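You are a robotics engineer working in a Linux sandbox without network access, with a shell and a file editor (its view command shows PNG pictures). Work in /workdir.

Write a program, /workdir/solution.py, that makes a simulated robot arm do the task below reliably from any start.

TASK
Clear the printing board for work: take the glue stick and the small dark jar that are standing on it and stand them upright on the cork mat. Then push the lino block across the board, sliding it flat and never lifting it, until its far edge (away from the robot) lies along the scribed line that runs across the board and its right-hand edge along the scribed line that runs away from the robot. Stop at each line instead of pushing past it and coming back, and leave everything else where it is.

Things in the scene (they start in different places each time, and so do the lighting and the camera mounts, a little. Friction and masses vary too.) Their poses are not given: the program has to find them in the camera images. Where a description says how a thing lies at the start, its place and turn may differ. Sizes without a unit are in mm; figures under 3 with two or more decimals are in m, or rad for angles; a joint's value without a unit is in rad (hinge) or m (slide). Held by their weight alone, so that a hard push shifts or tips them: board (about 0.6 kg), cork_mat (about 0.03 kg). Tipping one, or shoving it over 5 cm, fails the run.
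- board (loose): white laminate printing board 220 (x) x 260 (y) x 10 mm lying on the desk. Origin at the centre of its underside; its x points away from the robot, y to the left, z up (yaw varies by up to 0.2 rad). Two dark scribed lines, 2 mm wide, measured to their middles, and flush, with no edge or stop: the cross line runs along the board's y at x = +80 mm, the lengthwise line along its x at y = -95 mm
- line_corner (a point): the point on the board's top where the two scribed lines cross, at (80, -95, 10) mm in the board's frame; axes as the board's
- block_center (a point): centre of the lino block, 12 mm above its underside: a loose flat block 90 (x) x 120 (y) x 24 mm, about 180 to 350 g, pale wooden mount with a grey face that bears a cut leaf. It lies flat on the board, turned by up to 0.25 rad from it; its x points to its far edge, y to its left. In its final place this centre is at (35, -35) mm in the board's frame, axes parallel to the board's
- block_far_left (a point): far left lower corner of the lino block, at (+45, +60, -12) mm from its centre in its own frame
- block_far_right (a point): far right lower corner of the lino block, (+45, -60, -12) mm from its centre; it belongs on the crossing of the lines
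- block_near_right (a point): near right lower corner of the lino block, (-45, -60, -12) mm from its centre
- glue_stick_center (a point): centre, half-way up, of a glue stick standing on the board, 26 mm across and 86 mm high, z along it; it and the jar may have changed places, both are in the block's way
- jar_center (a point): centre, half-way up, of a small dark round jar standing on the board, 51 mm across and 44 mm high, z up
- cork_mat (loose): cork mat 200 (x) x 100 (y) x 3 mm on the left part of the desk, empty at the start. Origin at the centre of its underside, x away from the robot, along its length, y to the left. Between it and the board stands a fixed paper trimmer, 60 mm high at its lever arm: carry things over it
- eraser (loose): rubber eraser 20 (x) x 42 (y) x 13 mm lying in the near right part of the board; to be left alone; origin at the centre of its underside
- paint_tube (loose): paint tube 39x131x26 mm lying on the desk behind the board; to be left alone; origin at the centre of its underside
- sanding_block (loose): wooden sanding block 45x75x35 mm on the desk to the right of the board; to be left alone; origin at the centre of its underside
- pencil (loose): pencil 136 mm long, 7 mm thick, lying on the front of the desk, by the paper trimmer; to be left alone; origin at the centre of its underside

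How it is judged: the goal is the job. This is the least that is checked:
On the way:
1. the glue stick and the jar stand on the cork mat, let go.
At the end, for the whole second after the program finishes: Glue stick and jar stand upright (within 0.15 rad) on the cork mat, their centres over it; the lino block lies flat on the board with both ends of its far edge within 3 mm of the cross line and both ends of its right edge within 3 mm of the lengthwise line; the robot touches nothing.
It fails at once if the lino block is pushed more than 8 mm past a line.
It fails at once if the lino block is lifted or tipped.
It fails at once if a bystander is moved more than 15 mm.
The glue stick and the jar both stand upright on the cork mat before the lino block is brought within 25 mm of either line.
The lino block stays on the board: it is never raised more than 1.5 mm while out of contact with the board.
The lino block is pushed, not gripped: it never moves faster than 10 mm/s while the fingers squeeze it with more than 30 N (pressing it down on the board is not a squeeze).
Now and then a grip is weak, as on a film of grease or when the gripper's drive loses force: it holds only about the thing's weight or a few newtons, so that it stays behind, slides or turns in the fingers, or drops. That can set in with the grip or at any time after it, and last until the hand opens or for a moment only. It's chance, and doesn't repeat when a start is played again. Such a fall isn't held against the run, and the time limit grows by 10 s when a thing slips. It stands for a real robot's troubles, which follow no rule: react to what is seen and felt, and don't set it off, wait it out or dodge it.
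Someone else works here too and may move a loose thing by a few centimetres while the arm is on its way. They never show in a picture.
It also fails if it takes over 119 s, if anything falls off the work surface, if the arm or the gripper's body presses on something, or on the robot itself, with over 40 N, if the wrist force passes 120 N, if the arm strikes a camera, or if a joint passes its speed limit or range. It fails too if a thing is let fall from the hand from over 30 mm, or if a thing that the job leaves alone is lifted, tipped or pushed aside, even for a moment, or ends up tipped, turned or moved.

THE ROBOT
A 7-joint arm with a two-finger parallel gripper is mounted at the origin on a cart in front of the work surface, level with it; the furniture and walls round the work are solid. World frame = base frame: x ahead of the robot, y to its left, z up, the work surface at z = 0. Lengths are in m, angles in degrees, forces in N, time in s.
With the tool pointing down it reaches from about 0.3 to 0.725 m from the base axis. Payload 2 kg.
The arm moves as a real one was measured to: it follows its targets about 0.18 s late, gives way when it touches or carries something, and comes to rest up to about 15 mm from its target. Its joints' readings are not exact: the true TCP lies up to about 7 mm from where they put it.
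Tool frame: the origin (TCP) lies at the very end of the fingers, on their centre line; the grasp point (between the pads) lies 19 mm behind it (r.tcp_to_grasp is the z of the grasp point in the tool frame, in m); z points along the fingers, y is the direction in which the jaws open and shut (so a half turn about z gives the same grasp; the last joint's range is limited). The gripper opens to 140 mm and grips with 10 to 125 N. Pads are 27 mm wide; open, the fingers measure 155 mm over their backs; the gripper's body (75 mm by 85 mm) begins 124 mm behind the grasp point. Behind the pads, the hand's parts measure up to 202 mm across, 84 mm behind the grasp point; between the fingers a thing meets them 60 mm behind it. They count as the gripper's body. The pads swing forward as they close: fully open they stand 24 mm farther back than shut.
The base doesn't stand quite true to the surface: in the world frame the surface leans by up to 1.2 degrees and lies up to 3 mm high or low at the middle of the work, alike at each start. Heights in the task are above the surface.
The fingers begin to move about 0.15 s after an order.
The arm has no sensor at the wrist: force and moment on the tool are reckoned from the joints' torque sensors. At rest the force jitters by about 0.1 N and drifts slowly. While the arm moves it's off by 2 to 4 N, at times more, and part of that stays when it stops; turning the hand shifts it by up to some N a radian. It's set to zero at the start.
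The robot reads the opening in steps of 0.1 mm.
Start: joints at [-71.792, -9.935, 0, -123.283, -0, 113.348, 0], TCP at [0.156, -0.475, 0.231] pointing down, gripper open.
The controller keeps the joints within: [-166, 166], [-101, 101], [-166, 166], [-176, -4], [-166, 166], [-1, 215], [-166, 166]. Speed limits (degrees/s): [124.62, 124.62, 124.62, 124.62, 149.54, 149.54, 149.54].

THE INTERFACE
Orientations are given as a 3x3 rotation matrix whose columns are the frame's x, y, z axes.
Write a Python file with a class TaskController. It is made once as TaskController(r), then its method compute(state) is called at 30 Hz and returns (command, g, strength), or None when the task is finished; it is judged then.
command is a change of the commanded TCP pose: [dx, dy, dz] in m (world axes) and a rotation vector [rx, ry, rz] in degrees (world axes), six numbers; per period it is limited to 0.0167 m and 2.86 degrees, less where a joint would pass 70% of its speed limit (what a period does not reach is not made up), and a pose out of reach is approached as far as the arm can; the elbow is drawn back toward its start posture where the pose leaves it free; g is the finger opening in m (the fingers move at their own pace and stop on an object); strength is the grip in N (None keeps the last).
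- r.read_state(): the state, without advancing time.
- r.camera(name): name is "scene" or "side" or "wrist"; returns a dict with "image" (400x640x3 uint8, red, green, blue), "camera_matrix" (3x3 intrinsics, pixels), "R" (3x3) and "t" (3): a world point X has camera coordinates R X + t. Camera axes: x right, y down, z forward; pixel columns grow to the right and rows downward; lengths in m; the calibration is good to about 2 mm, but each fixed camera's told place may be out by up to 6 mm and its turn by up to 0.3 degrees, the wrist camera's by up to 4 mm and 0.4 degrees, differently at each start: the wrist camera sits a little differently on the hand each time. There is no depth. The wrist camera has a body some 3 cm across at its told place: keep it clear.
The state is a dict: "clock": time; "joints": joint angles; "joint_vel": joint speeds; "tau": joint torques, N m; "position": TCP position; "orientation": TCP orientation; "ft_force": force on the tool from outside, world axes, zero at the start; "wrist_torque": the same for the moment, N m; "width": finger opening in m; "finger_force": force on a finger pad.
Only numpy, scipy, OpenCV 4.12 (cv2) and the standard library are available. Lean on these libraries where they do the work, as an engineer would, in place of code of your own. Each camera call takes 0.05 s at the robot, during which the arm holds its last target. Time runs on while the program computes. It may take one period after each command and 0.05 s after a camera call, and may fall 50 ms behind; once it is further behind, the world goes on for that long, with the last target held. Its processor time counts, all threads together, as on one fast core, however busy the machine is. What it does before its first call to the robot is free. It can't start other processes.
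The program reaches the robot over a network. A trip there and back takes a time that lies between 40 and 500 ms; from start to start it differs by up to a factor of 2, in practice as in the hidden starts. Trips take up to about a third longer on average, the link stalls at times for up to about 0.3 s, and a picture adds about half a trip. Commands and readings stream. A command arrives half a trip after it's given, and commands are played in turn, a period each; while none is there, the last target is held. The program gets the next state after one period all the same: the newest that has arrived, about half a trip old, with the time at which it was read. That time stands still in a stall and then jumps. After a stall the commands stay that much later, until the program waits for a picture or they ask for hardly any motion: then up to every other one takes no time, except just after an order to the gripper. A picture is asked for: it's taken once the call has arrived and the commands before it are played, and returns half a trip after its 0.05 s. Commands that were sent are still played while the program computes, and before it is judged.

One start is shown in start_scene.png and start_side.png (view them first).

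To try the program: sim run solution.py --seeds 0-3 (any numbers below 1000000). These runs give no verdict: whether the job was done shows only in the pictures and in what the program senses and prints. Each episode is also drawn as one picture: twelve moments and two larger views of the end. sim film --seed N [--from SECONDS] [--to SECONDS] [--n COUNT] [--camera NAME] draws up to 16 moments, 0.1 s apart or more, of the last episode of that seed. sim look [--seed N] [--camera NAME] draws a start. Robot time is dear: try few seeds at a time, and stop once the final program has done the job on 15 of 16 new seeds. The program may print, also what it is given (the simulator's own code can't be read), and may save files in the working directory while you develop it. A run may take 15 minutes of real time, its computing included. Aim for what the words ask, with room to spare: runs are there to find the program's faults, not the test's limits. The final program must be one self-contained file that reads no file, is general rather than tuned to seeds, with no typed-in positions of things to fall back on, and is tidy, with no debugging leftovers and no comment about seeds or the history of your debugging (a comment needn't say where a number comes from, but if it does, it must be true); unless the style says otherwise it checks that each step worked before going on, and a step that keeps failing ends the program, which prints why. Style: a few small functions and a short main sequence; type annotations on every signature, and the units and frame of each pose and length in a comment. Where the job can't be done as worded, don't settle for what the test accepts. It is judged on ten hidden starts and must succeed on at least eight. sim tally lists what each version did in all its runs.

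View /workdir/start_scene.png

View /workdir/start_side.png

```bash
cd /workdir; ls -la; sim --help; sim run --help; sim look --help; sim film --help; nproc; python3 -V
```

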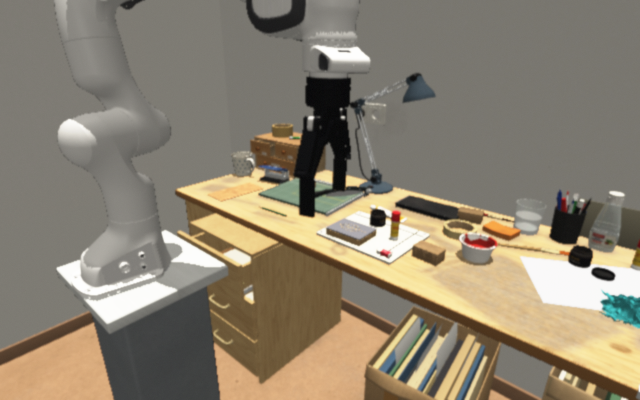

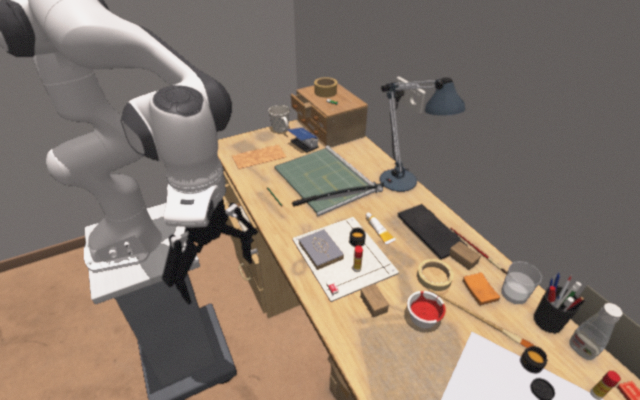

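```text
total 692
drwxr-xr-x  3 agent agent   4096 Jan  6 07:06 .
drwxr-xr-x 23 root  root    4096 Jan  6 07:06 ..
drwxr-xr-x  2 agent agent   4096 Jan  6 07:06 pics
-rw-r--r--  1 agent agent 316687 Jan  1  1970 start_scene.png
-rw-r--r--  1 agent agent 376111 Jan  1  1970 start_side.png
usage: sim [-h] {run,look,film,tally} ...

positional arguments:
  {run,look,film,tally}

options:
  -h, --help            show this help message and exit
usage: sim run [-h] [--seeds SEEDS] [--film] program

positional arguments:
  program

options:
  -h, --help     show this help message and exit
  --seeds SEEDS
  --film
usage: sim look [-h] [--seed SEED] [--camera CAMERA]

options:
  -h, --help       show this help message and exit
  --seed SEED
  --camera CAMERA
usage: sim film [-h] [--seed SEED] [--from START] [--to STOP] [--n N]
                [--camera CAMERA]

options:
  -h, --help       show this help message and exit
  --seed SEED
  --from START
  --to STOP
  --n N
  --camera CAMERA
4
Python 3.13.15
```

```bash
cd /workdir; mkdir -p dev; cat > dev/p0.py <<'E'
import numpy as np, pickle, time
class TaskController:
    def __init__(s,r):
        s.r=r
    def compute(s,st):
        print(st, s.r.tcp_to_grasp, [a for a in dir(s.r) if a[0]!='_'])
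        d={n:s.r.camera(n) for n in ('scene','side','wrist')}
        for n in d:
            c=d[n]; print(n,c.keys(),c['camera_matrix'],c['R'],-c['R'].T@c['t'])
        c=d['wrist'];R=np.array(st['orientation'])
        print('cam in tool',R.T@c['R'].T,R.T@(-c['R'].T@c['t']-st['position']))
        pickle.dump(d,open('/workdir/dev/start.pkl','wb'))
        return None
E
sim run dev/p0.py --seeds 0; for s in 1 2 3; do sim look --seed $s --camera side; done; sim look --seed 1 --camera wrist; ls pics dev; sim tally
```

```text
seed 0: ran (2.49 s)
  peaks (forces smoothed over 0.04 s; joint_speed as a share of its limit): {'wrist_N': 0.07, 'joint_speed': 0.0}
  printed:
    {'clock': 0.0, 'joints': array([-7.17920775e+01, -9.98441465e+00,  2.51572549e-03, -1.23227833e+02,
           -7.79622839e-06,  1.13335341e+02,  8.91450195e-04]), 'joint_vel': array([-0.19327597, -0.11884702, -0.17545322, -0.05804449,  0.06535243,
            0.31318067,  0.05712946]), 'tau': array([ -0.29367538, -25.47767531,  -0.5409113 ,  23.61824554,
             0.61808022,   2.4869506 ,   0.14328289]), 'position': array([ 0.15638293, -0.47535314,  0.23205658]), 'orientation': array([[ 3.12492229e-01, -9.49920188e-01,  4.94021524e-04],
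           [-9.49918961e-01, -3.12492620e-01, -1.52641622e-03],
           [ 1.60435166e-03,  7.71279270e-06, -9.99998713e-01]]), 'ft_force': array([0., 0., 0.]), 'wrist_torque': array([-0.00158176, -0.00102314, -0.00237922]), 'finger_force': 0.0, 'width': 0.14007} -0.0188 ['Unreachable', 'camera', 'read_state', 'tcp_to_grasp']
    scene dict_keys(['image', 'camera_matrix', 'R', 't']) [[380.87239482   0.         316.66057695]
     [  0.         380.87239482 200.13277355]
     [  0.           0.           1.        ]] [[ 0.6508365  -0.75900295 -0.0180659 ]
     [-0.26737985 -0.20687448 -0.94112218]
     [ 0.71057714  0.61734713 -0.33758356]] [-0.34758096 -0.90932622  0.48867872]
    side dict_keys(['image', 'camera_matrix', 'R', 't']) [[401.15992865   0.         312.76625771]
     [  0.         401.15992865 198.89953778]
     [  0.           0.           1.        ]] [[ 0.87937461 -0.47610772 -0.0046623 ]
     [-0.30466429 -0.55513833 -0.77395162]
     [ 0.36589612  0.68201384 -0.63322757]] [ 0.07392112 -1.02000285  0.89354548]
    wrist dict_keys(['image', 'camera_matrix', 'R', 't']) [[326.00683739   0.         314.90286305]
     [  0.         326.00683739 197.03322566]
     [  0.           0.           1.        ]] [[ 9.49797758e-01  3.12864405e-01 -2.88372137e-04]
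     [ 3.02906279e-01 -9.19335274e-01  2.51138287e-01]
     [ 7.83071201e-02 -2.38617931e-01 -9.67951175e-01]] [ 0.14504842 -0.39003097  0.45599223]
    cam in tool [[-3.91874775e-04  9.68352781e-01  2.49585130e-01]
     [-9.99999884e-01 -4.49364627e-04  1.73362720e-04]
     [ 2.80031001e-04 -2.49585033e-01  9.68352845e-01]] [-0.08423183 -0.01589395 -0.2240712 ]
1 run
picture: /workdir/pics/look_1.png
picture: /workdir/pics/look_2.png
picture: /workdir/pics/look_3.png
picture: /workdir/pics/look_4.png
dev:
p0.py
start.pkl

pics:
look_1.png
look_2.png
look_3.png
look_4.png
version 1, dev/p0.py: 1 runs, on seeds 0; peak wrist force 0 N, highest fall 0 mm, largest shift of a thing to be left alone 0 mm
The program as it stands hasn't run.
```

View /workdir/pics/look_1.png

View /workdir/pics/look_2.png

View /workdir/pics/look_3.png

View /workdir/pics/look_4.png

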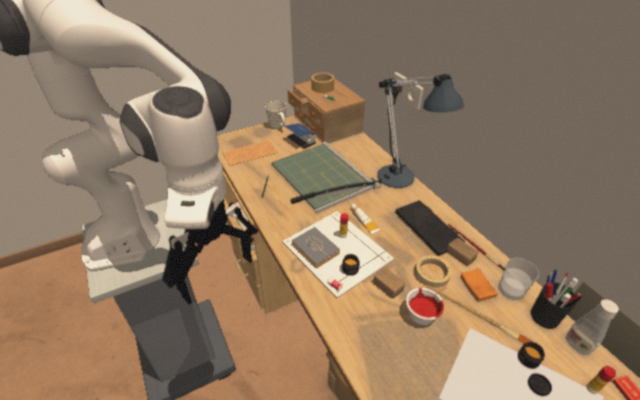

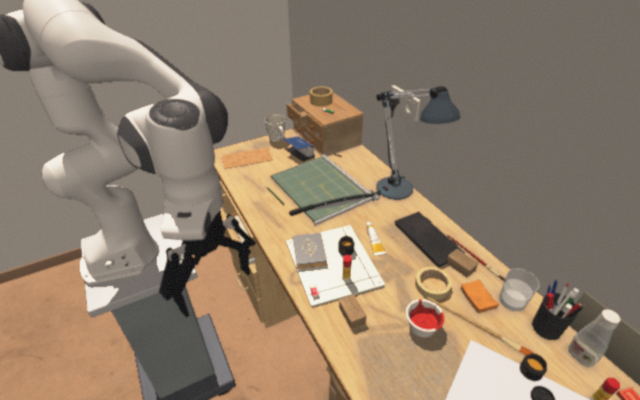

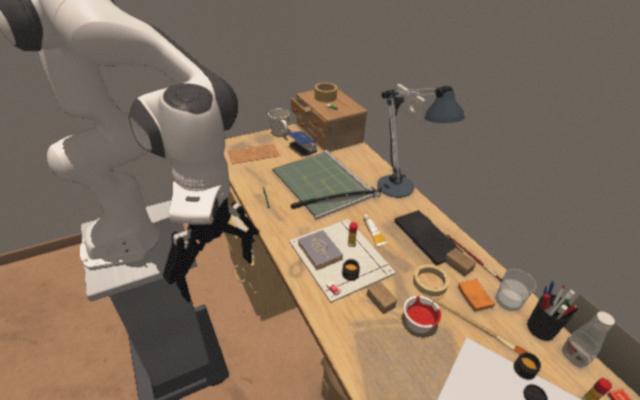

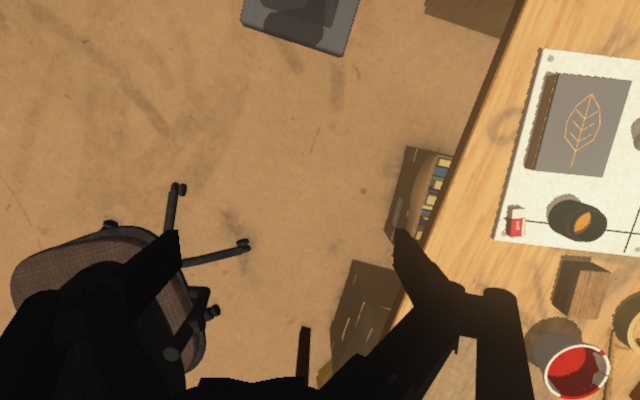

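```bash
cd /workdir; cat > dev/top.py <<'E'
import numpy as np,cv2,pickle
d=pickle.load(open('dev/start.pkl','rb'))
out=[]
for n in ('side','scene'):
    c=d[n]
    xs=np.arange(0.95,0.2,-.001);ys=np.arange(0.7,-0.6,-.001)
    X,Y=np.meshgrid(xs,ys,indexing='ij');P=np.stack([X,Y,0*X+.005],-1)
    p=(P@c['R'].T+c['t'])@c['camera_matrix'].T
    im=cv2.remap(c['image'],(p[...,0]/p[...,2]).astype('f'),(p[...,1]/p[...,2]).astype('f'),cv2.INTER_CUBIC)[...,::-1].copy()
    for x in np.arange(.3,.95,.1): 
        r=int((.95-x)*1000);cv2.line(im,(0,r),(1300,r),(255,0,0),1);cv2.putText(im,'%.1f'%x,(0,r),0,.5,(255,255,255))
    for y in np.arange(-.5,.7,.1): 
        r=int((.7-y)*1000);cv2.line(im,(r,0),(r,750),(255,0,0),1);cv2.putText(im,'%.1f'%y,(r,12),0,.5,(255,255,255))
    out.append(im)
cv2.imwrite('dev/top.png',np.vstack(out))
E
python3 dev/top.py
```

View /workdir/dev/top.png

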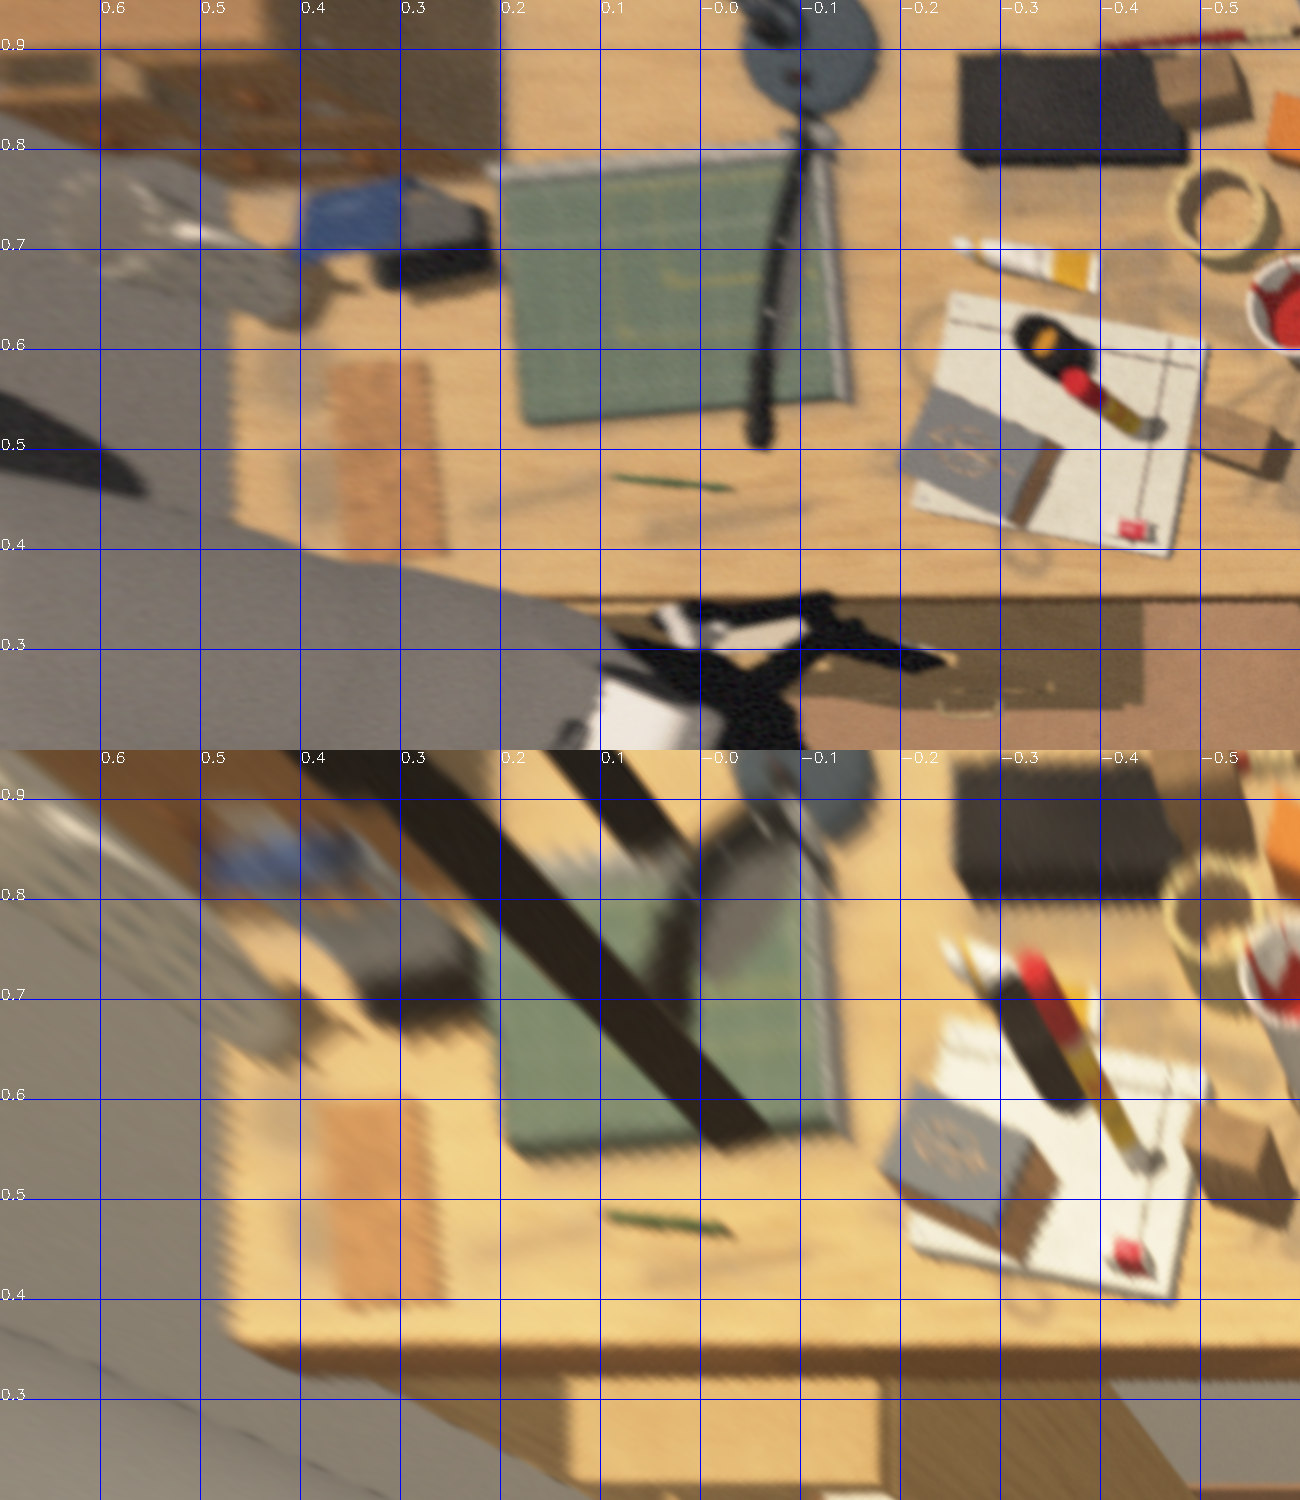

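```bash
cd /workdir; cat > dev/p1.py <<'E'
import numpy as np, pickle, time
from scipy.spatial.transform import Rotation as Ro
def down(y):
    return Ro.from_euler('z',y,degrees=True).as_matrix()@np.diag([1.,-1,-1])
class TaskController:
    def __init__(s,r):
        s.r=r; s.g=0.14; s.log=[]; s.pics=[]; s.gen=s.main()
    def compute(s,st):
        s.st=st
        c=next(s.gen,None)
        if c is None:
            pickle.dump((s.log,s.pics),open('/workdir/dev/p1_%d.pkl'%int(time.time()),'wb')); return None
        s.log.append(dict(st,cmd=s.p.copy(),cyaw=s.yaw))
        return c,s.g,40
    def move(s,p,yaw,T):
        p0=s.p.copy();y0=s.yaw;n=int(T*30)
        for i in range(1,n+1):
            u=i/n;u=u*u*(3-2*u)
            q=p0+(np.array(p)-p0)*u;y=y0+(yaw-y0)*u
            c=np.r_[q-s.p,0,0,y-s.yaw];s.p=q;s.yaw=y
            yield c
    def wait(s,T):
        for i in range(int(T*30)): yield np.zeros(6)
    def pic(s,names=('wrist',)):
        for n in names:
            c=s.r.camera(n); st=s.r.read_state(); s.pics.append((n,c,st))
            R=st['orientation']
            if n=='wrist':print(round(st['clock'],2),'err',np.round((st['position']-s.p)*1e3,1),'rot',Ro.from_matrix(R@down(s.yaw).T).as_rotvec(degrees=True).round(2),'q',st['joints'].round(0),'F',st['ft_force'].round(1),'cam',(1e3*R.T@(-c['R'].T@c['t']-st['position'])).round(1))
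    def main(s):
        s.p=s.st['position'].copy();R=s.st['orientation'];s.yaw=np.degrees(np.arctan2(R[1,0],R[0,0]))
        s.pic(('side','scene','wrist'))
        for p,yaw,T,g in [((.55,-.34,.2),0,2.5,.14),((.52,-.38,.12),-60,1.5,.08),((.53,.3,.16),0,3,.14),((.5,.3,.06),0,1.5,.03),((.5,.3,.16),0,1,.07),((.43,-.3,.14),-180,4,.07),((.55,-.25,.14),-90,2,.06),((.55,-.25,.14),90,3.5,.06)]:
            s.g=g
            yield from s.move(p,yaw,T); yield from s.wait(1.2); s.pic(('wrist','side'))
        for k in range(5):
            yield from s.move(s.p+[0,-.001,0],90,.2); yield from s.wait(.8); print((s.st['position']-s.p)*1e3)
        yield from s.move(s.p+[0,-.06,0],90,3); yield from s.wait(1)
E
sim run dev/p1.py --seeds 0-1; ls dev
```

```text
seed 0: ran (47.12 s)
  peaks (forces smoothed over 0.04 s; joint_speed as a share of its limit): {'wrist_N': 1.21, 'joint_speed': 0.51}
  printed:
    1.07 err [-0. -0. -0.] rot [-0.09 -0.03  0.  ] q [ -72.  -10.    0. -123.   -0.  113.   -0.] F [-0.1 -0.4 -0. ] cam [ -84.2  -15.9 -224.1]
    5.18 err [-1.8  1.4 -1.3] rot [-0.61 -0.3  -1.36] q [-39.  16.   9. -96.  -3. 112. -28.] F [-5.8 -1.4 -1.3] cam [ -84.3  -16.  -224.1]
    8.69 err [-1.7 -3.2  2.7] rot [-0.29  0.84  1.11] q [ -35.   20.   -1. -100.   -0.  120.   23.] F [ 0.6  1.2 -1.1] cam [ -84.2  -15.9 -224.1]
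    13.7 err [ 0.3 -2.9 -2.1] rot [-0.01 -0.61  0.08] q [  17.   11.   13. -109.   -3.  120.   32.] F [-5.4 -1.8 -0.6] cam [ -84.3  -15.8 -224.3]
    17.25 err [ 4.4 -3.1  1.2] rot [-0.88  0.12  0.78] q [  26.   16.    5. -118.   -3.  133.   32.] F [-5.9 -0.1 -0.7] cam [ -84.2  -15.8 -224.1]
    20.27 err [ 5.2 -3.7 -3.5] rot [-0.68 -0.91 -0.07] q [  28.    8.    3. -114.   -2.  122.   32.] F [-3.7 -1.4 -1.5] cam [ -84.2  -15.9 -224.1]
    26.47 err [-6.9  1.1 -0.9] rot [-0.56  0.52  1.17] q [ -25.   -2.  -10. -128.   -1.  126.  145.] F [ 1.6 -5.4  0.1] cam [ -84.2  -15.9 -224. ]
    30.69 err [-3.7 -0.3 -0.9] rot [-0.98 -0.12 -1.22] q [ -25.   11.    1. -112.   -1.  123.   68.] F [ 0.3  0.5 -1.6] cam [ -84.2  -15.9 -224.1]
    36.18 err [-1.9  3.6 -1. ] rot [-0.07 -0.49 -1.47] q [ -30.   11.    6. -111.   -1.  123. -112.] F [-3.1 -7.5 -0.1] cam [ -84.2  -15.9 -224. ]
    [-2.4354575   2.616165   -0.82484696]
    [-2.94513567  1.4868466  -0.76060687]
    [-3.28549661  0.72475137 -0.78587529]
    [-3.51393964  0.22416048 -0.78753801]
    [-3.68858169 -0.12354561 -0.78509176]
seed 1: ran (47.52 s)
  peaks (forces smoothed over 0.04 s; joint_speed as a share of its limit): {'wrist_N': 0.99, 'joint_speed': 0.51}
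  printed:
    1.18 err [-0.  0. -0.] rot [-0.09 -0.03 -0.  ] q [ -72.  -10.    0. -123.    0.  113.    0.] F [-0.2  0.4 -0. ] cam [ -84.2  -15.9 -224.1]
    5.34 err [-1.8  1.4 -1.4] rot [-0.62 -0.29 -1.35] q [-39.  16.   9. -96.  -3. 112. -28.] F [1.2 5.  0.7] cam [ -84.3  -16.  -224.1]
    8.93 err [-1.7 -3.2  2.7] rot [-0.29  0.83  1.11] q [ -35.   20.   -1. -100.   -0.  120.   23.] F [2.4 0.9 1.8] cam [ -84.2  -15.9 -224.1]
    14.05 err [ 0.3 -2.9 -2. ] rot [-0.01 -0.62  0.08] q [  17.   11.   13. -109.   -3.  120.   32.] F [ 1.7  5.1 -0.5] cam [ -84.3  -15.8 -224.3]
    17.62 err [ 4.4 -3.   1.2] rot [-0.87  0.12  0.78] q [  26.   16.    5. -118.   -3.  133.   32.] F [0.2 4.2 1. ] cam [ -84.2  -15.8 -224.1]
    20.71 err [ 5.2 -3.7 -3.5] rot [-0.68 -0.91 -0.07] q [  28.    8.    3. -114.   -2.  122.   32.] F [ 1.4  2.  -0.8] cam [ -84.2  -15.9 -224.1]
    26.82 err [-7.   1.1 -0.9] rot [-0.56  0.52  1.16] q [ -25.   -2.  -10. -128.   -1.  126.  145.] F [-2.4  2.6 -0.7] cam [ -84.3  -15.8 -224.1]
    30.9 err [-3.7 -0.3 -0.9] rot [-0.98 -0.12 -1.23] q [ -25.   11.    1. -112.   -1.  123.   68.] F [-0.8  0.5 -0.5] cam [ -84.2  -15.9 -224.1]
    36.51 err [-1.9  3.5 -1. ] rot [-0.08 -0.49 -1.48] q [ -30.   11.    6. -111.   -1.  123. -112.] F [-3.   5.8  0.9] cam [ -84.2  -15.9 -224. ]
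    [-2.4282437   2.64270171 -0.81355559]
    [-2.94296022  1.50566015 -0.76185949]
    [-3.2863292   0.73226992 -0.78293895]
    [-3.54366327  0.19722124 -0.78440465]
    [-3.72276864 -0.18636304 -0.78969482]
seed 0 drawn, picture: /workdir/pics/film_3_0.png
seed 1 drawn, picture: /workdir/pics/film_3_1.png
2 run
p0.py
p1.py
p1_1799219432.pkl
p1_1799219434.pkl
start.pkl
top.png
top.py
```

```bash
cd /workdir; cat > dev/show.py <<'E'
import numpy as np,cv2,pickle,sys
log,pics=pickle.load(open(sys.argv[1],'rb'))
ims=[c['image'][...,::-1] for n,c,st in pics if n=='wrist'][1:]
while len(ims)%2: ims.append(ims[0]*0)
cv2.imwrite('dev/m.png',np.vstack([np.hstack(ims[i:i+2]) for i in range(0,len(ims),2)]))
E
python3 dev/show.py dev/p1_1799219432.pkl; python3 -c "import matplotlib; print(1)"
```

View /workdir/dev/m.png

```text
Traceback (most recent call last):
  File "<string>", line 1, in <module>
    import matplotlib; print(1)
    ^^^^^^^^^^^^^^^^^
ModuleNotFoundError: No module named 'matplotlib'
```

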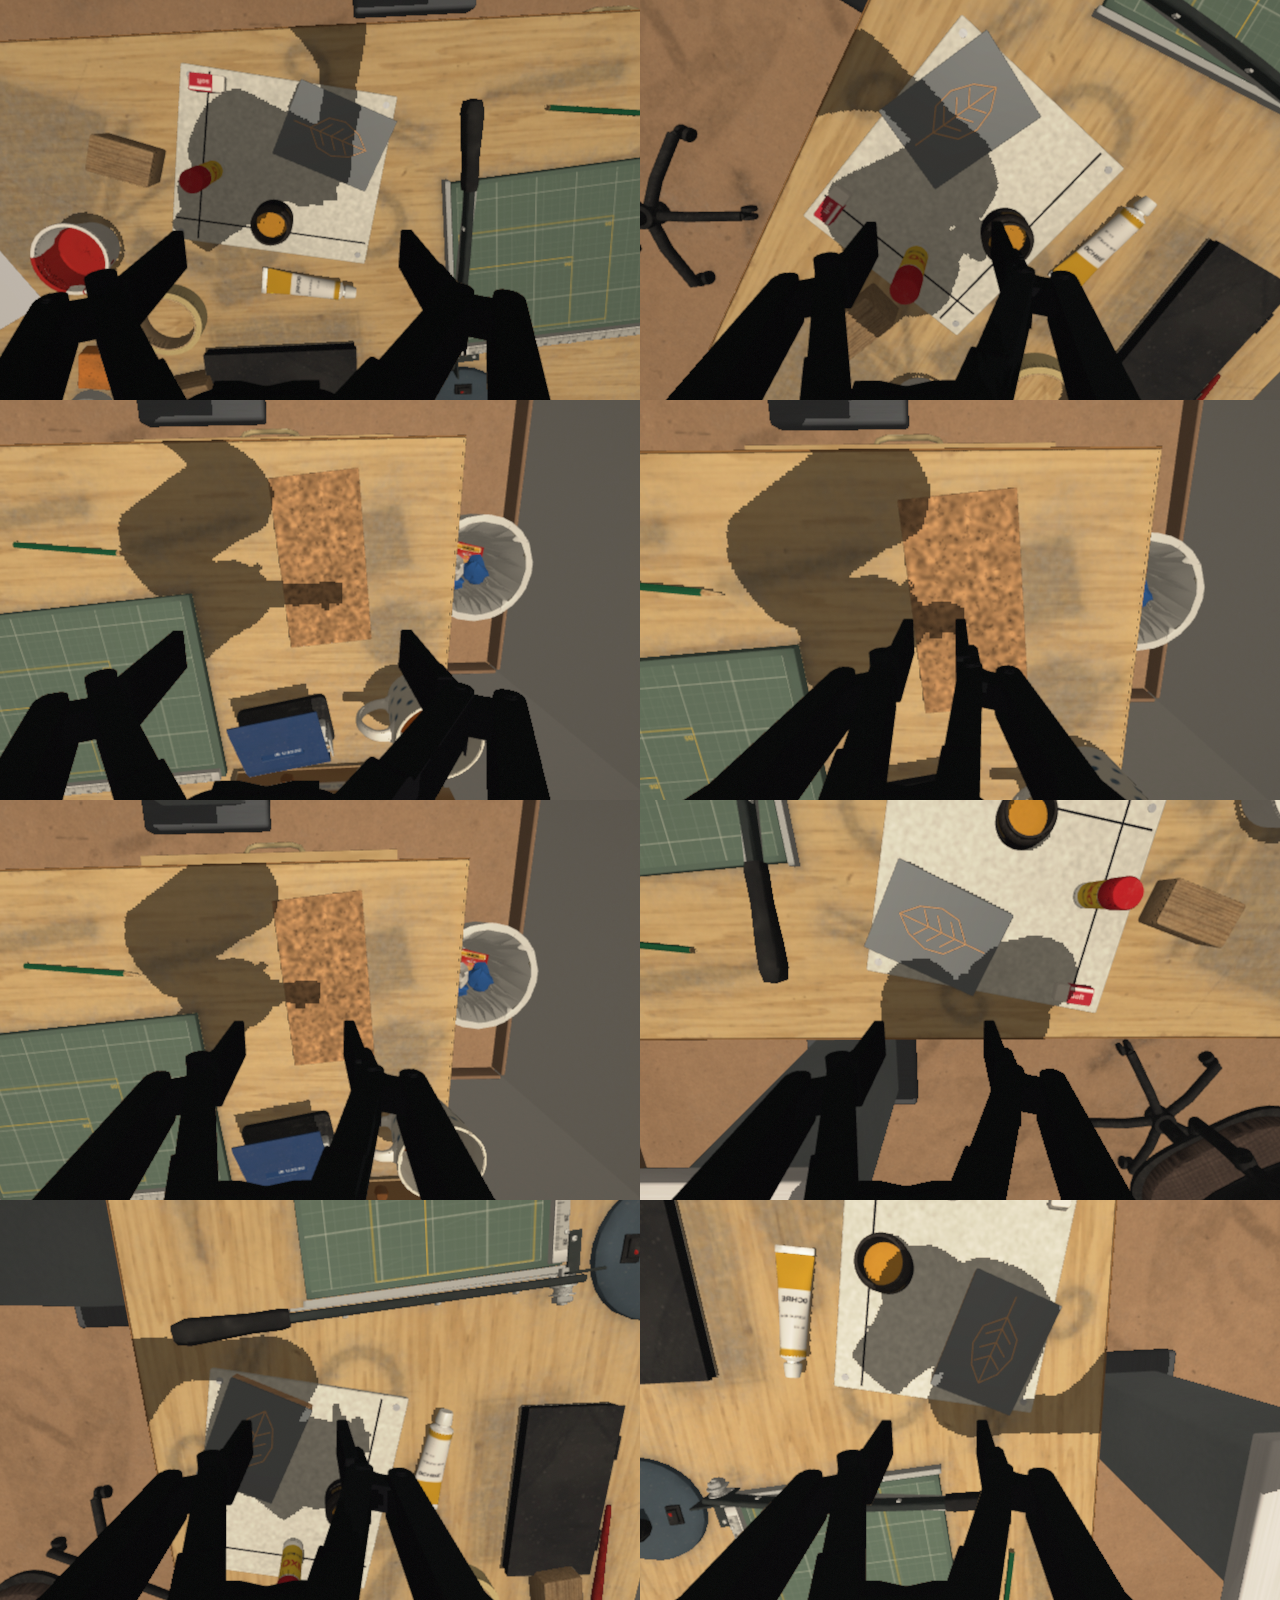

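```bash
cd /workdir; cat > dev/a.py <<'E'
import numpy as np,cv2,pickle,sys
np.set_printoptions(suppress=True,linewidth=150)
rows=[]
for f in ('dev/p1_1799219432.pkl','dev/p1_1799219434.pkl'):
  log,pics=pickle.load(open(f,'rb'))
  W=[c['image'] for n,c,st in pics if n=='wrist']
  for k in (1,6):
    im=W[k];L=np.log(cv2.GaussianBlur(im.astype('f'),(0,0),.8)+2)
    a=L[...,0]-L[...,2];b=L[...,1]-(L[...,0]+L[...,2])/2
    g=lambda x:cv2.cvtColor(np.clip(x,0,255).astype('u1'),cv2.COLOR_GRAY2BGR)
    rows.append(np.hstack([im[...,::-1],g(a*600+40),g(b*1200+128)]))
cv2.imwrite('dev/m.png',np.vstack(rows))
log,pics=pickle.load(open('dev/p1_1799219432.pkl','rb'))
for l in log[-275::5]: print(round(l['clock'],2),(l['cmd']*1e3).round(1),(l['position']*1e3).round(1),l['ft_force'].round(1))
for l in log[0:130:5]: print(round(l['clock'],2),(l['cmd']*1e3).round(1),(l['position']*1e3).round(1),l['ft_force'].round(1))
for l in log[108:150:2]: print(round(l['clock'],2),l['width'],l['finger_force'])
W=[c['image'] for n,c,st in pics if n=='wrist']
for nm,k,u,v in [('board lit',1,350,230),('board sh',1,240,150),('block lit',1,370,130),('block sh',1,295,140),('wood',1,420,170),('wood sh',1,340,60),('cork',3,320,120),('cap',1,195,180),('cap lit',6,485,92),('ochre',1,270,225),('jar',1,285,210),('finger',1,420,280),('glue body',6,455,93)]:
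    print(nm,W[k][v-2:v+3,u-2:u+3].mean((0,1)),W[k][v-2:v+3,u-2:u+3].std((0,1)).round(1))
E
python3 dev/a.py
```

View /workdir/dev/m.png

```text
35.62 [ 550. -250.  140.] [ 548.4 -245.6  139.2] [-3.4 -7.7 -1.6]
35.78 [ 550.  -250.1  140. ] [ 548.3 -245.7  139.1] [-3.5 -7.8 -1.4]
36.73 [ 550. -251.  140.] [ 548.1 -246.5  139. ] [-3.4 -7.2 -0.2]
36.91 [ 550. -251.  140.] [ 548.  -246.5  139. ] [-3.1 -7.2 -0.2]
37.07 [ 550. -251.  140.] [ 547.9 -247.1  139.1] [-3.2 -7.2 -0.8]
37.23 [ 550. -251.  140.] [ 547.7 -247.9  139.2] [-3.2 -7.8  0.3]
37.4 [ 550. -251.  140.] [ 547.6 -248.3  139.2] [-2.9 -8.2  0.2]
37.58 [ 550.  -251.1  140. ] [ 547.6 -248.4  139.2] [-2.9 -8.4  0.3]
37.73 [ 550. -252.  140.] [ 547.5 -248.6  139.2] [-3.3 -8.7  0.6]
37.9 [ 550. -252.  140.] [ 547.4 -248.8  139.2] [-3.3 -8.6  0.7]
38.07 [ 550. -252.  140.] [ 547.3 -249.3  139.2] [-3.7 -7.7 -0. ]
38.23 [ 550. -252.  140.] [ 547.1 -250.2  139.3] [-2.4 -9.2  0.1]
38.41 [ 550. -252.  140.] [ 547.1 -250.5  139.2] [-1.8 -8.9  0. ]
38.58 [ 550.  -252.1  140. ] [ 547.1 -250.5  139.2] [-1.8 -8.7  0. ]
38.74 [ 550. -253.  140.] [ 547.  -250.6  139.2] [-2.  -8.4 -0.2]
38.9 [ 550. -253.  140.] [ 546.9 -250.8  139.2] [-1.6 -8.5 -0.2]
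39.05 [ 550. -253.  140.] [ 546.9 -251.2  139.2] [-2.  -7.8  0. ]
39.23 [ 550. -253.  140.] [ 546.7 -252.   139.3] [-2.8 -6.6 -0.5]
39.41 [ 550. -253.  140.] [ 546.7 -252.3  139.2] [-2.5 -6.6 -0.4]
39.55 [ 550.  -253.1  140. ] [ 546.7 -252.3  139.2] [-2.6 -6.5 -0.5]
39.74 [ 550. -254.  140.] [ 546.7 -252.3  139.2] [-2.5 -6.3 -0.1]
39.91 [ 550. -254.  140.] [ 546.6 -252.4  139.2] [-2.7 -6.2  0.2]
40.06 [ 550. -254.  140.] [ 546.6 -252.8  139.3] [-2.7 -6.1 -0.8]
40.24 [ 550. -254.  140.] [ 546.5 -253.6  139.3] [-2.7 -6.5 -0.7]
40.4 [ 550. -254.  140.] [ 546.4 -253.8  139.2] [-2.7 -6.2 -0.5]
40.57 [ 550.  -254.1  140. ] [ 546.5 -253.8  139.2] [-2.7 -5.9 -0.5]
40.74 [ 550. -255.  140.] [ 546.5 -253.8  139.2] [-2.9 -5.8 -0.3]
40.91 [ 550. -255.  140.] [ 546.4 -253.9  139.2] [-3.2 -5.6 -0.4]
41.05 [ 550. -255.  140.] [ 546.4 -254.2  139.3] [-3.2 -5.6 -0.4]
41.24 [ 550. -255.  140.] [ 546.3 -255.   139.3] [-2.4 -5.5 -0.8]
41.41 [ 550. -255.  140.] [ 546.3 -255.2  139.2] [-2.4 -5.5 -0.6]
41.57 [ 550. -255.  140.] [ 546.3 -255.1  139.2] [-2.4 -5.4 -0.8]
41.74 [ 550.  -255.8  140. ] [ 546.3 -255.1  139.2] [-2.4 -5.3 -0.9]
41.91 [ 550.  -257.5  140. ] [ 546.3 -255.2  139.2] [-2.4 -5.3 -1. ]
42.08 [ 550. -260.  140.] [ 546.2 -255.4  139.2] [-2.4 -5.3 -1.4]
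42.23 [ 550.  -263.3  140. ] [ 546.2 -256.3  139.3] [-2.1 -5.6 -1.6]
42.41 [ 550.  -267.1  140. ] [ 546.  -258.3  139.3] [-2.7 -6.1 -1.4]
42.58 [ 550.  -271.5  140. ] [ 546.  -260.9  139.4] [-3.2 -6.8  0.1]
42.74 [ 550.  -276.1  140. ] [ 546.  -264.2  139.4] [-2.  -6.3 -1. ]
42.9 [ 550. -281.  140.] [ 546.  -267.7  139.4] [-2.5 -5.4 -0.5]
43.07 [ 550. -286.  140.] [ 546.1 -271.7  139.4] [-3.7 -6.6 -0.1]
43.24 [ 550. -291.  140.] [ 546.2 -276.3  139.4] [-3.1 -5.4 -0.1]
43.41 [ 550.  -295.8  140. ] [ 546.1 -281.1  139.5] [-3.7 -5.  -1.5]
43.58 [ 550.  -300.3  140. ] [ 546.  -286.3  139.4] [-4.5 -5.5 -0.9]
43.73 [ 550.  -304.5  140. ] [ 545.9 -291.   139.4] [-5.4 -4.6  0. ]
43.88 [ 550.  -308.1  140. ] [ 545.9 -295.   139.5] [-3.5 -6.1 -1.4]
44.08 [ 550.  -311.1  140. ] [ 546.  -300.3  139.4] [-3.5 -7.9 -1.3]
44.24 [ 550.  -313.3  140. ] [ 546.1 -303.3  139.3] [-3.5 -7.1 -1.5]
44.41 [ 550.  -314.7  140. ] [ 546.3 -305.5  139.4] [-4.3 -6.9 -1.9]
44.57 [ 550. -315.  140.] [ 546.3 -308.4  139.5] [-4.2 -6.3 -1.2]
44.74 [ 550. -315.  140.] [ 546.2 -311.2  139.5] [-5.  -6.3 -1.5]
44.91 [ 550. -315.  140.] [ 546.3 -312.9  139.4] [-3.5 -6.5 -1.2]
45.08 [ 550. -315.  140.] [ 546.4 -313.6  139.3] [-3.2 -7.1 -1.6]
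45.24 [ 550. -315.  140.] [ 546.5 -313.7  139.4] [-3.4 -7.4 -1.7]
45.39 [ 550. -315.  140.] [ 546.5 -313.7  139.4] [-3.5 -7.2 -1.8]
0.0 [ 156.6 -475.3  232. ] [ 156.4 -475.4  232.1] [0. 0. 0.]
1.23 [ 163.5 -472.9  231.5] [ 156.4 -475.4  232.1] [ 0.2 -0.4  0.1]
1.41 [ 179.3 -467.5  230.2] [ 156.4 -475.4  232.1] [ 0.4 -0.2  0.1]
1.57 [ 202.5 -459.5  228.3] [ 157.2 -475.1  232.1] [-1.  -0.2  0.2]
1.75 [ 231.7 -449.5  225.9] [ 165.9 -472.1  232. ] [-0.6  0.9 -2.7]
1.91 [ 265.5 -437.8  223.2] [ 183.3 -465.6  232. ] [-1.2 -0.1 -1.7]
2.08 [ 302.5 -425.1  220.2] [ 209.1 -454.3  230.5] [-2.7  0.  -1.3]
2.24 [ 341.4 -411.7  217. ] [ 236.6 -442.1  227.1] [-2.9  0.5 -0.4]
2.42 [ 380.7 -398.2  213.8] [ 271.2 -427.7  222.5] [-2.9  0.3 -0.8]
2.58 [ 419.  -385.1  210.7] [ 308.  -413.9  219.3] [-1.4  1.  -0.6]
2.74 [ 454.9 -372.7  207.7] [ 345.1 -400.2  216.6] [-4.1  0.1 -1. ]
2.92 [ 487.  -361.7  205.1] [ 386.8 -384.5  213.4] [-3.1  1.  -1.1]
3.08 [ 514.  -352.4  202.9] [ 426.  -369.9  210.3] [-3.2 -0.2 -1.3]
3.25 [ 534.4 -345.4  201.3] [ 461.8 -358.6  207.2] [-4.  -0.9  0.3]
3.41 [ 546.8 -341.1  200.3] [ 491.9 -349.7  204.1] [-6.1 -0.2 -1.5]
3.58 [ 550. -340.  200.] [ 518.3 -341.1  201.4] [-4.6 -0.6 -1.1]
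3.74 [ 550. -340.  200.] [ 535.9 -335.4  199.7] [-5.4 -0.3 -2. ]
3.9 [ 550. -340.  200.] [ 547.  -331.8  198.6] [-4.6 -1.7 -0.8]
4.08 [ 550. -340.  200.] [ 550.5 -332.4  198.4] [-5.8  0.1 -0.7]
4.25 [ 550. -340.  200.] [ 549.8 -334.6  198.9] [-4.1 -0.2 -0.4]
4.42 [ 550. -340.  200.] [ 549.4 -335.7  199.1] [-5.  -0.3 -2.3]
4.58 [ 550. -340.  200.] [ 549.2 -336.3  199. ] [-4.6 -0.8 -1.5]
4.75 [ 550. -340.  200.] [ 548.9 -336.9  198.9] [-5.  -1.  -1.3]
5.71 [ 549.  -341.4  197.3] [ 548.2 -338.8  198.7] [-5.5 -1.7 -1.3]
5.88 [ 546.2 -345.   189.9] [ 548.1 -338.8  198.7] [-5.6 -1.6 -1.3]
6.03 [ 542.2 -350.4  179.3] [ 547.6 -339.6  198.5] [-5.4 -0.7 -1.6]
4.68 0.14007 0.0
4.75 0.14007 0.0
5.61 0.14007 0.0
5.66 0.14007 0.0
5.74 0.14007 0.0
5.81 0.14007 0.0
5.88 0.14007 0.0
5.94 0.14007 0.0
6.01 0.128035 0.0
6.06 0.115565 0.0
6.14 0.094685 0.0
6.21 0.080765 0.0
6.27 0.08004 0.0
6.34 0.08004 0.0
6.4 0.08004 0.0
6.47 0.08004 0.0
6.54 0.08004 0.0
6.61 0.08004 0.0
6.67 0.08004 0.0
6.73 0.08004 0.0
6.81 0.08004 0.0
board lit [216.04 203.36 176.4 ] [2.9 3.1 2.5]
board sh [93.2 88.  76.8] [1.1 1.2 0.9]
block lit [121.4  118.88 111.2 ] [0.6 0.3 0.5]
block sh [50.32 50.56 48.2 ] [0.5 0.6 0.6]
wood [174.32 138.12  89.16] [5.7 5.4 3.9]
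wood sh [83.44 66.8  44.  ] [2.5 2.2 1.5]
cork [174.96 124.52  77.76] [15.5 10.8  6.9]
cap [81.   14.64 16.2 ] [0.6 1.1 1.2]
cap lit [192.8   36.52  39.12] [0.8 1.8 1.3]
ochre [182.84 121.68  37.52] [0.8 0.7 0.6]
jar [25.04 21.   17.48] [7.7 6.  4.7]
finger [7.52 7.32 8.04] [1.2 1.2 1.3]
glue body [113.64  89.28  29.16] [11.  11.7  9.6]
```

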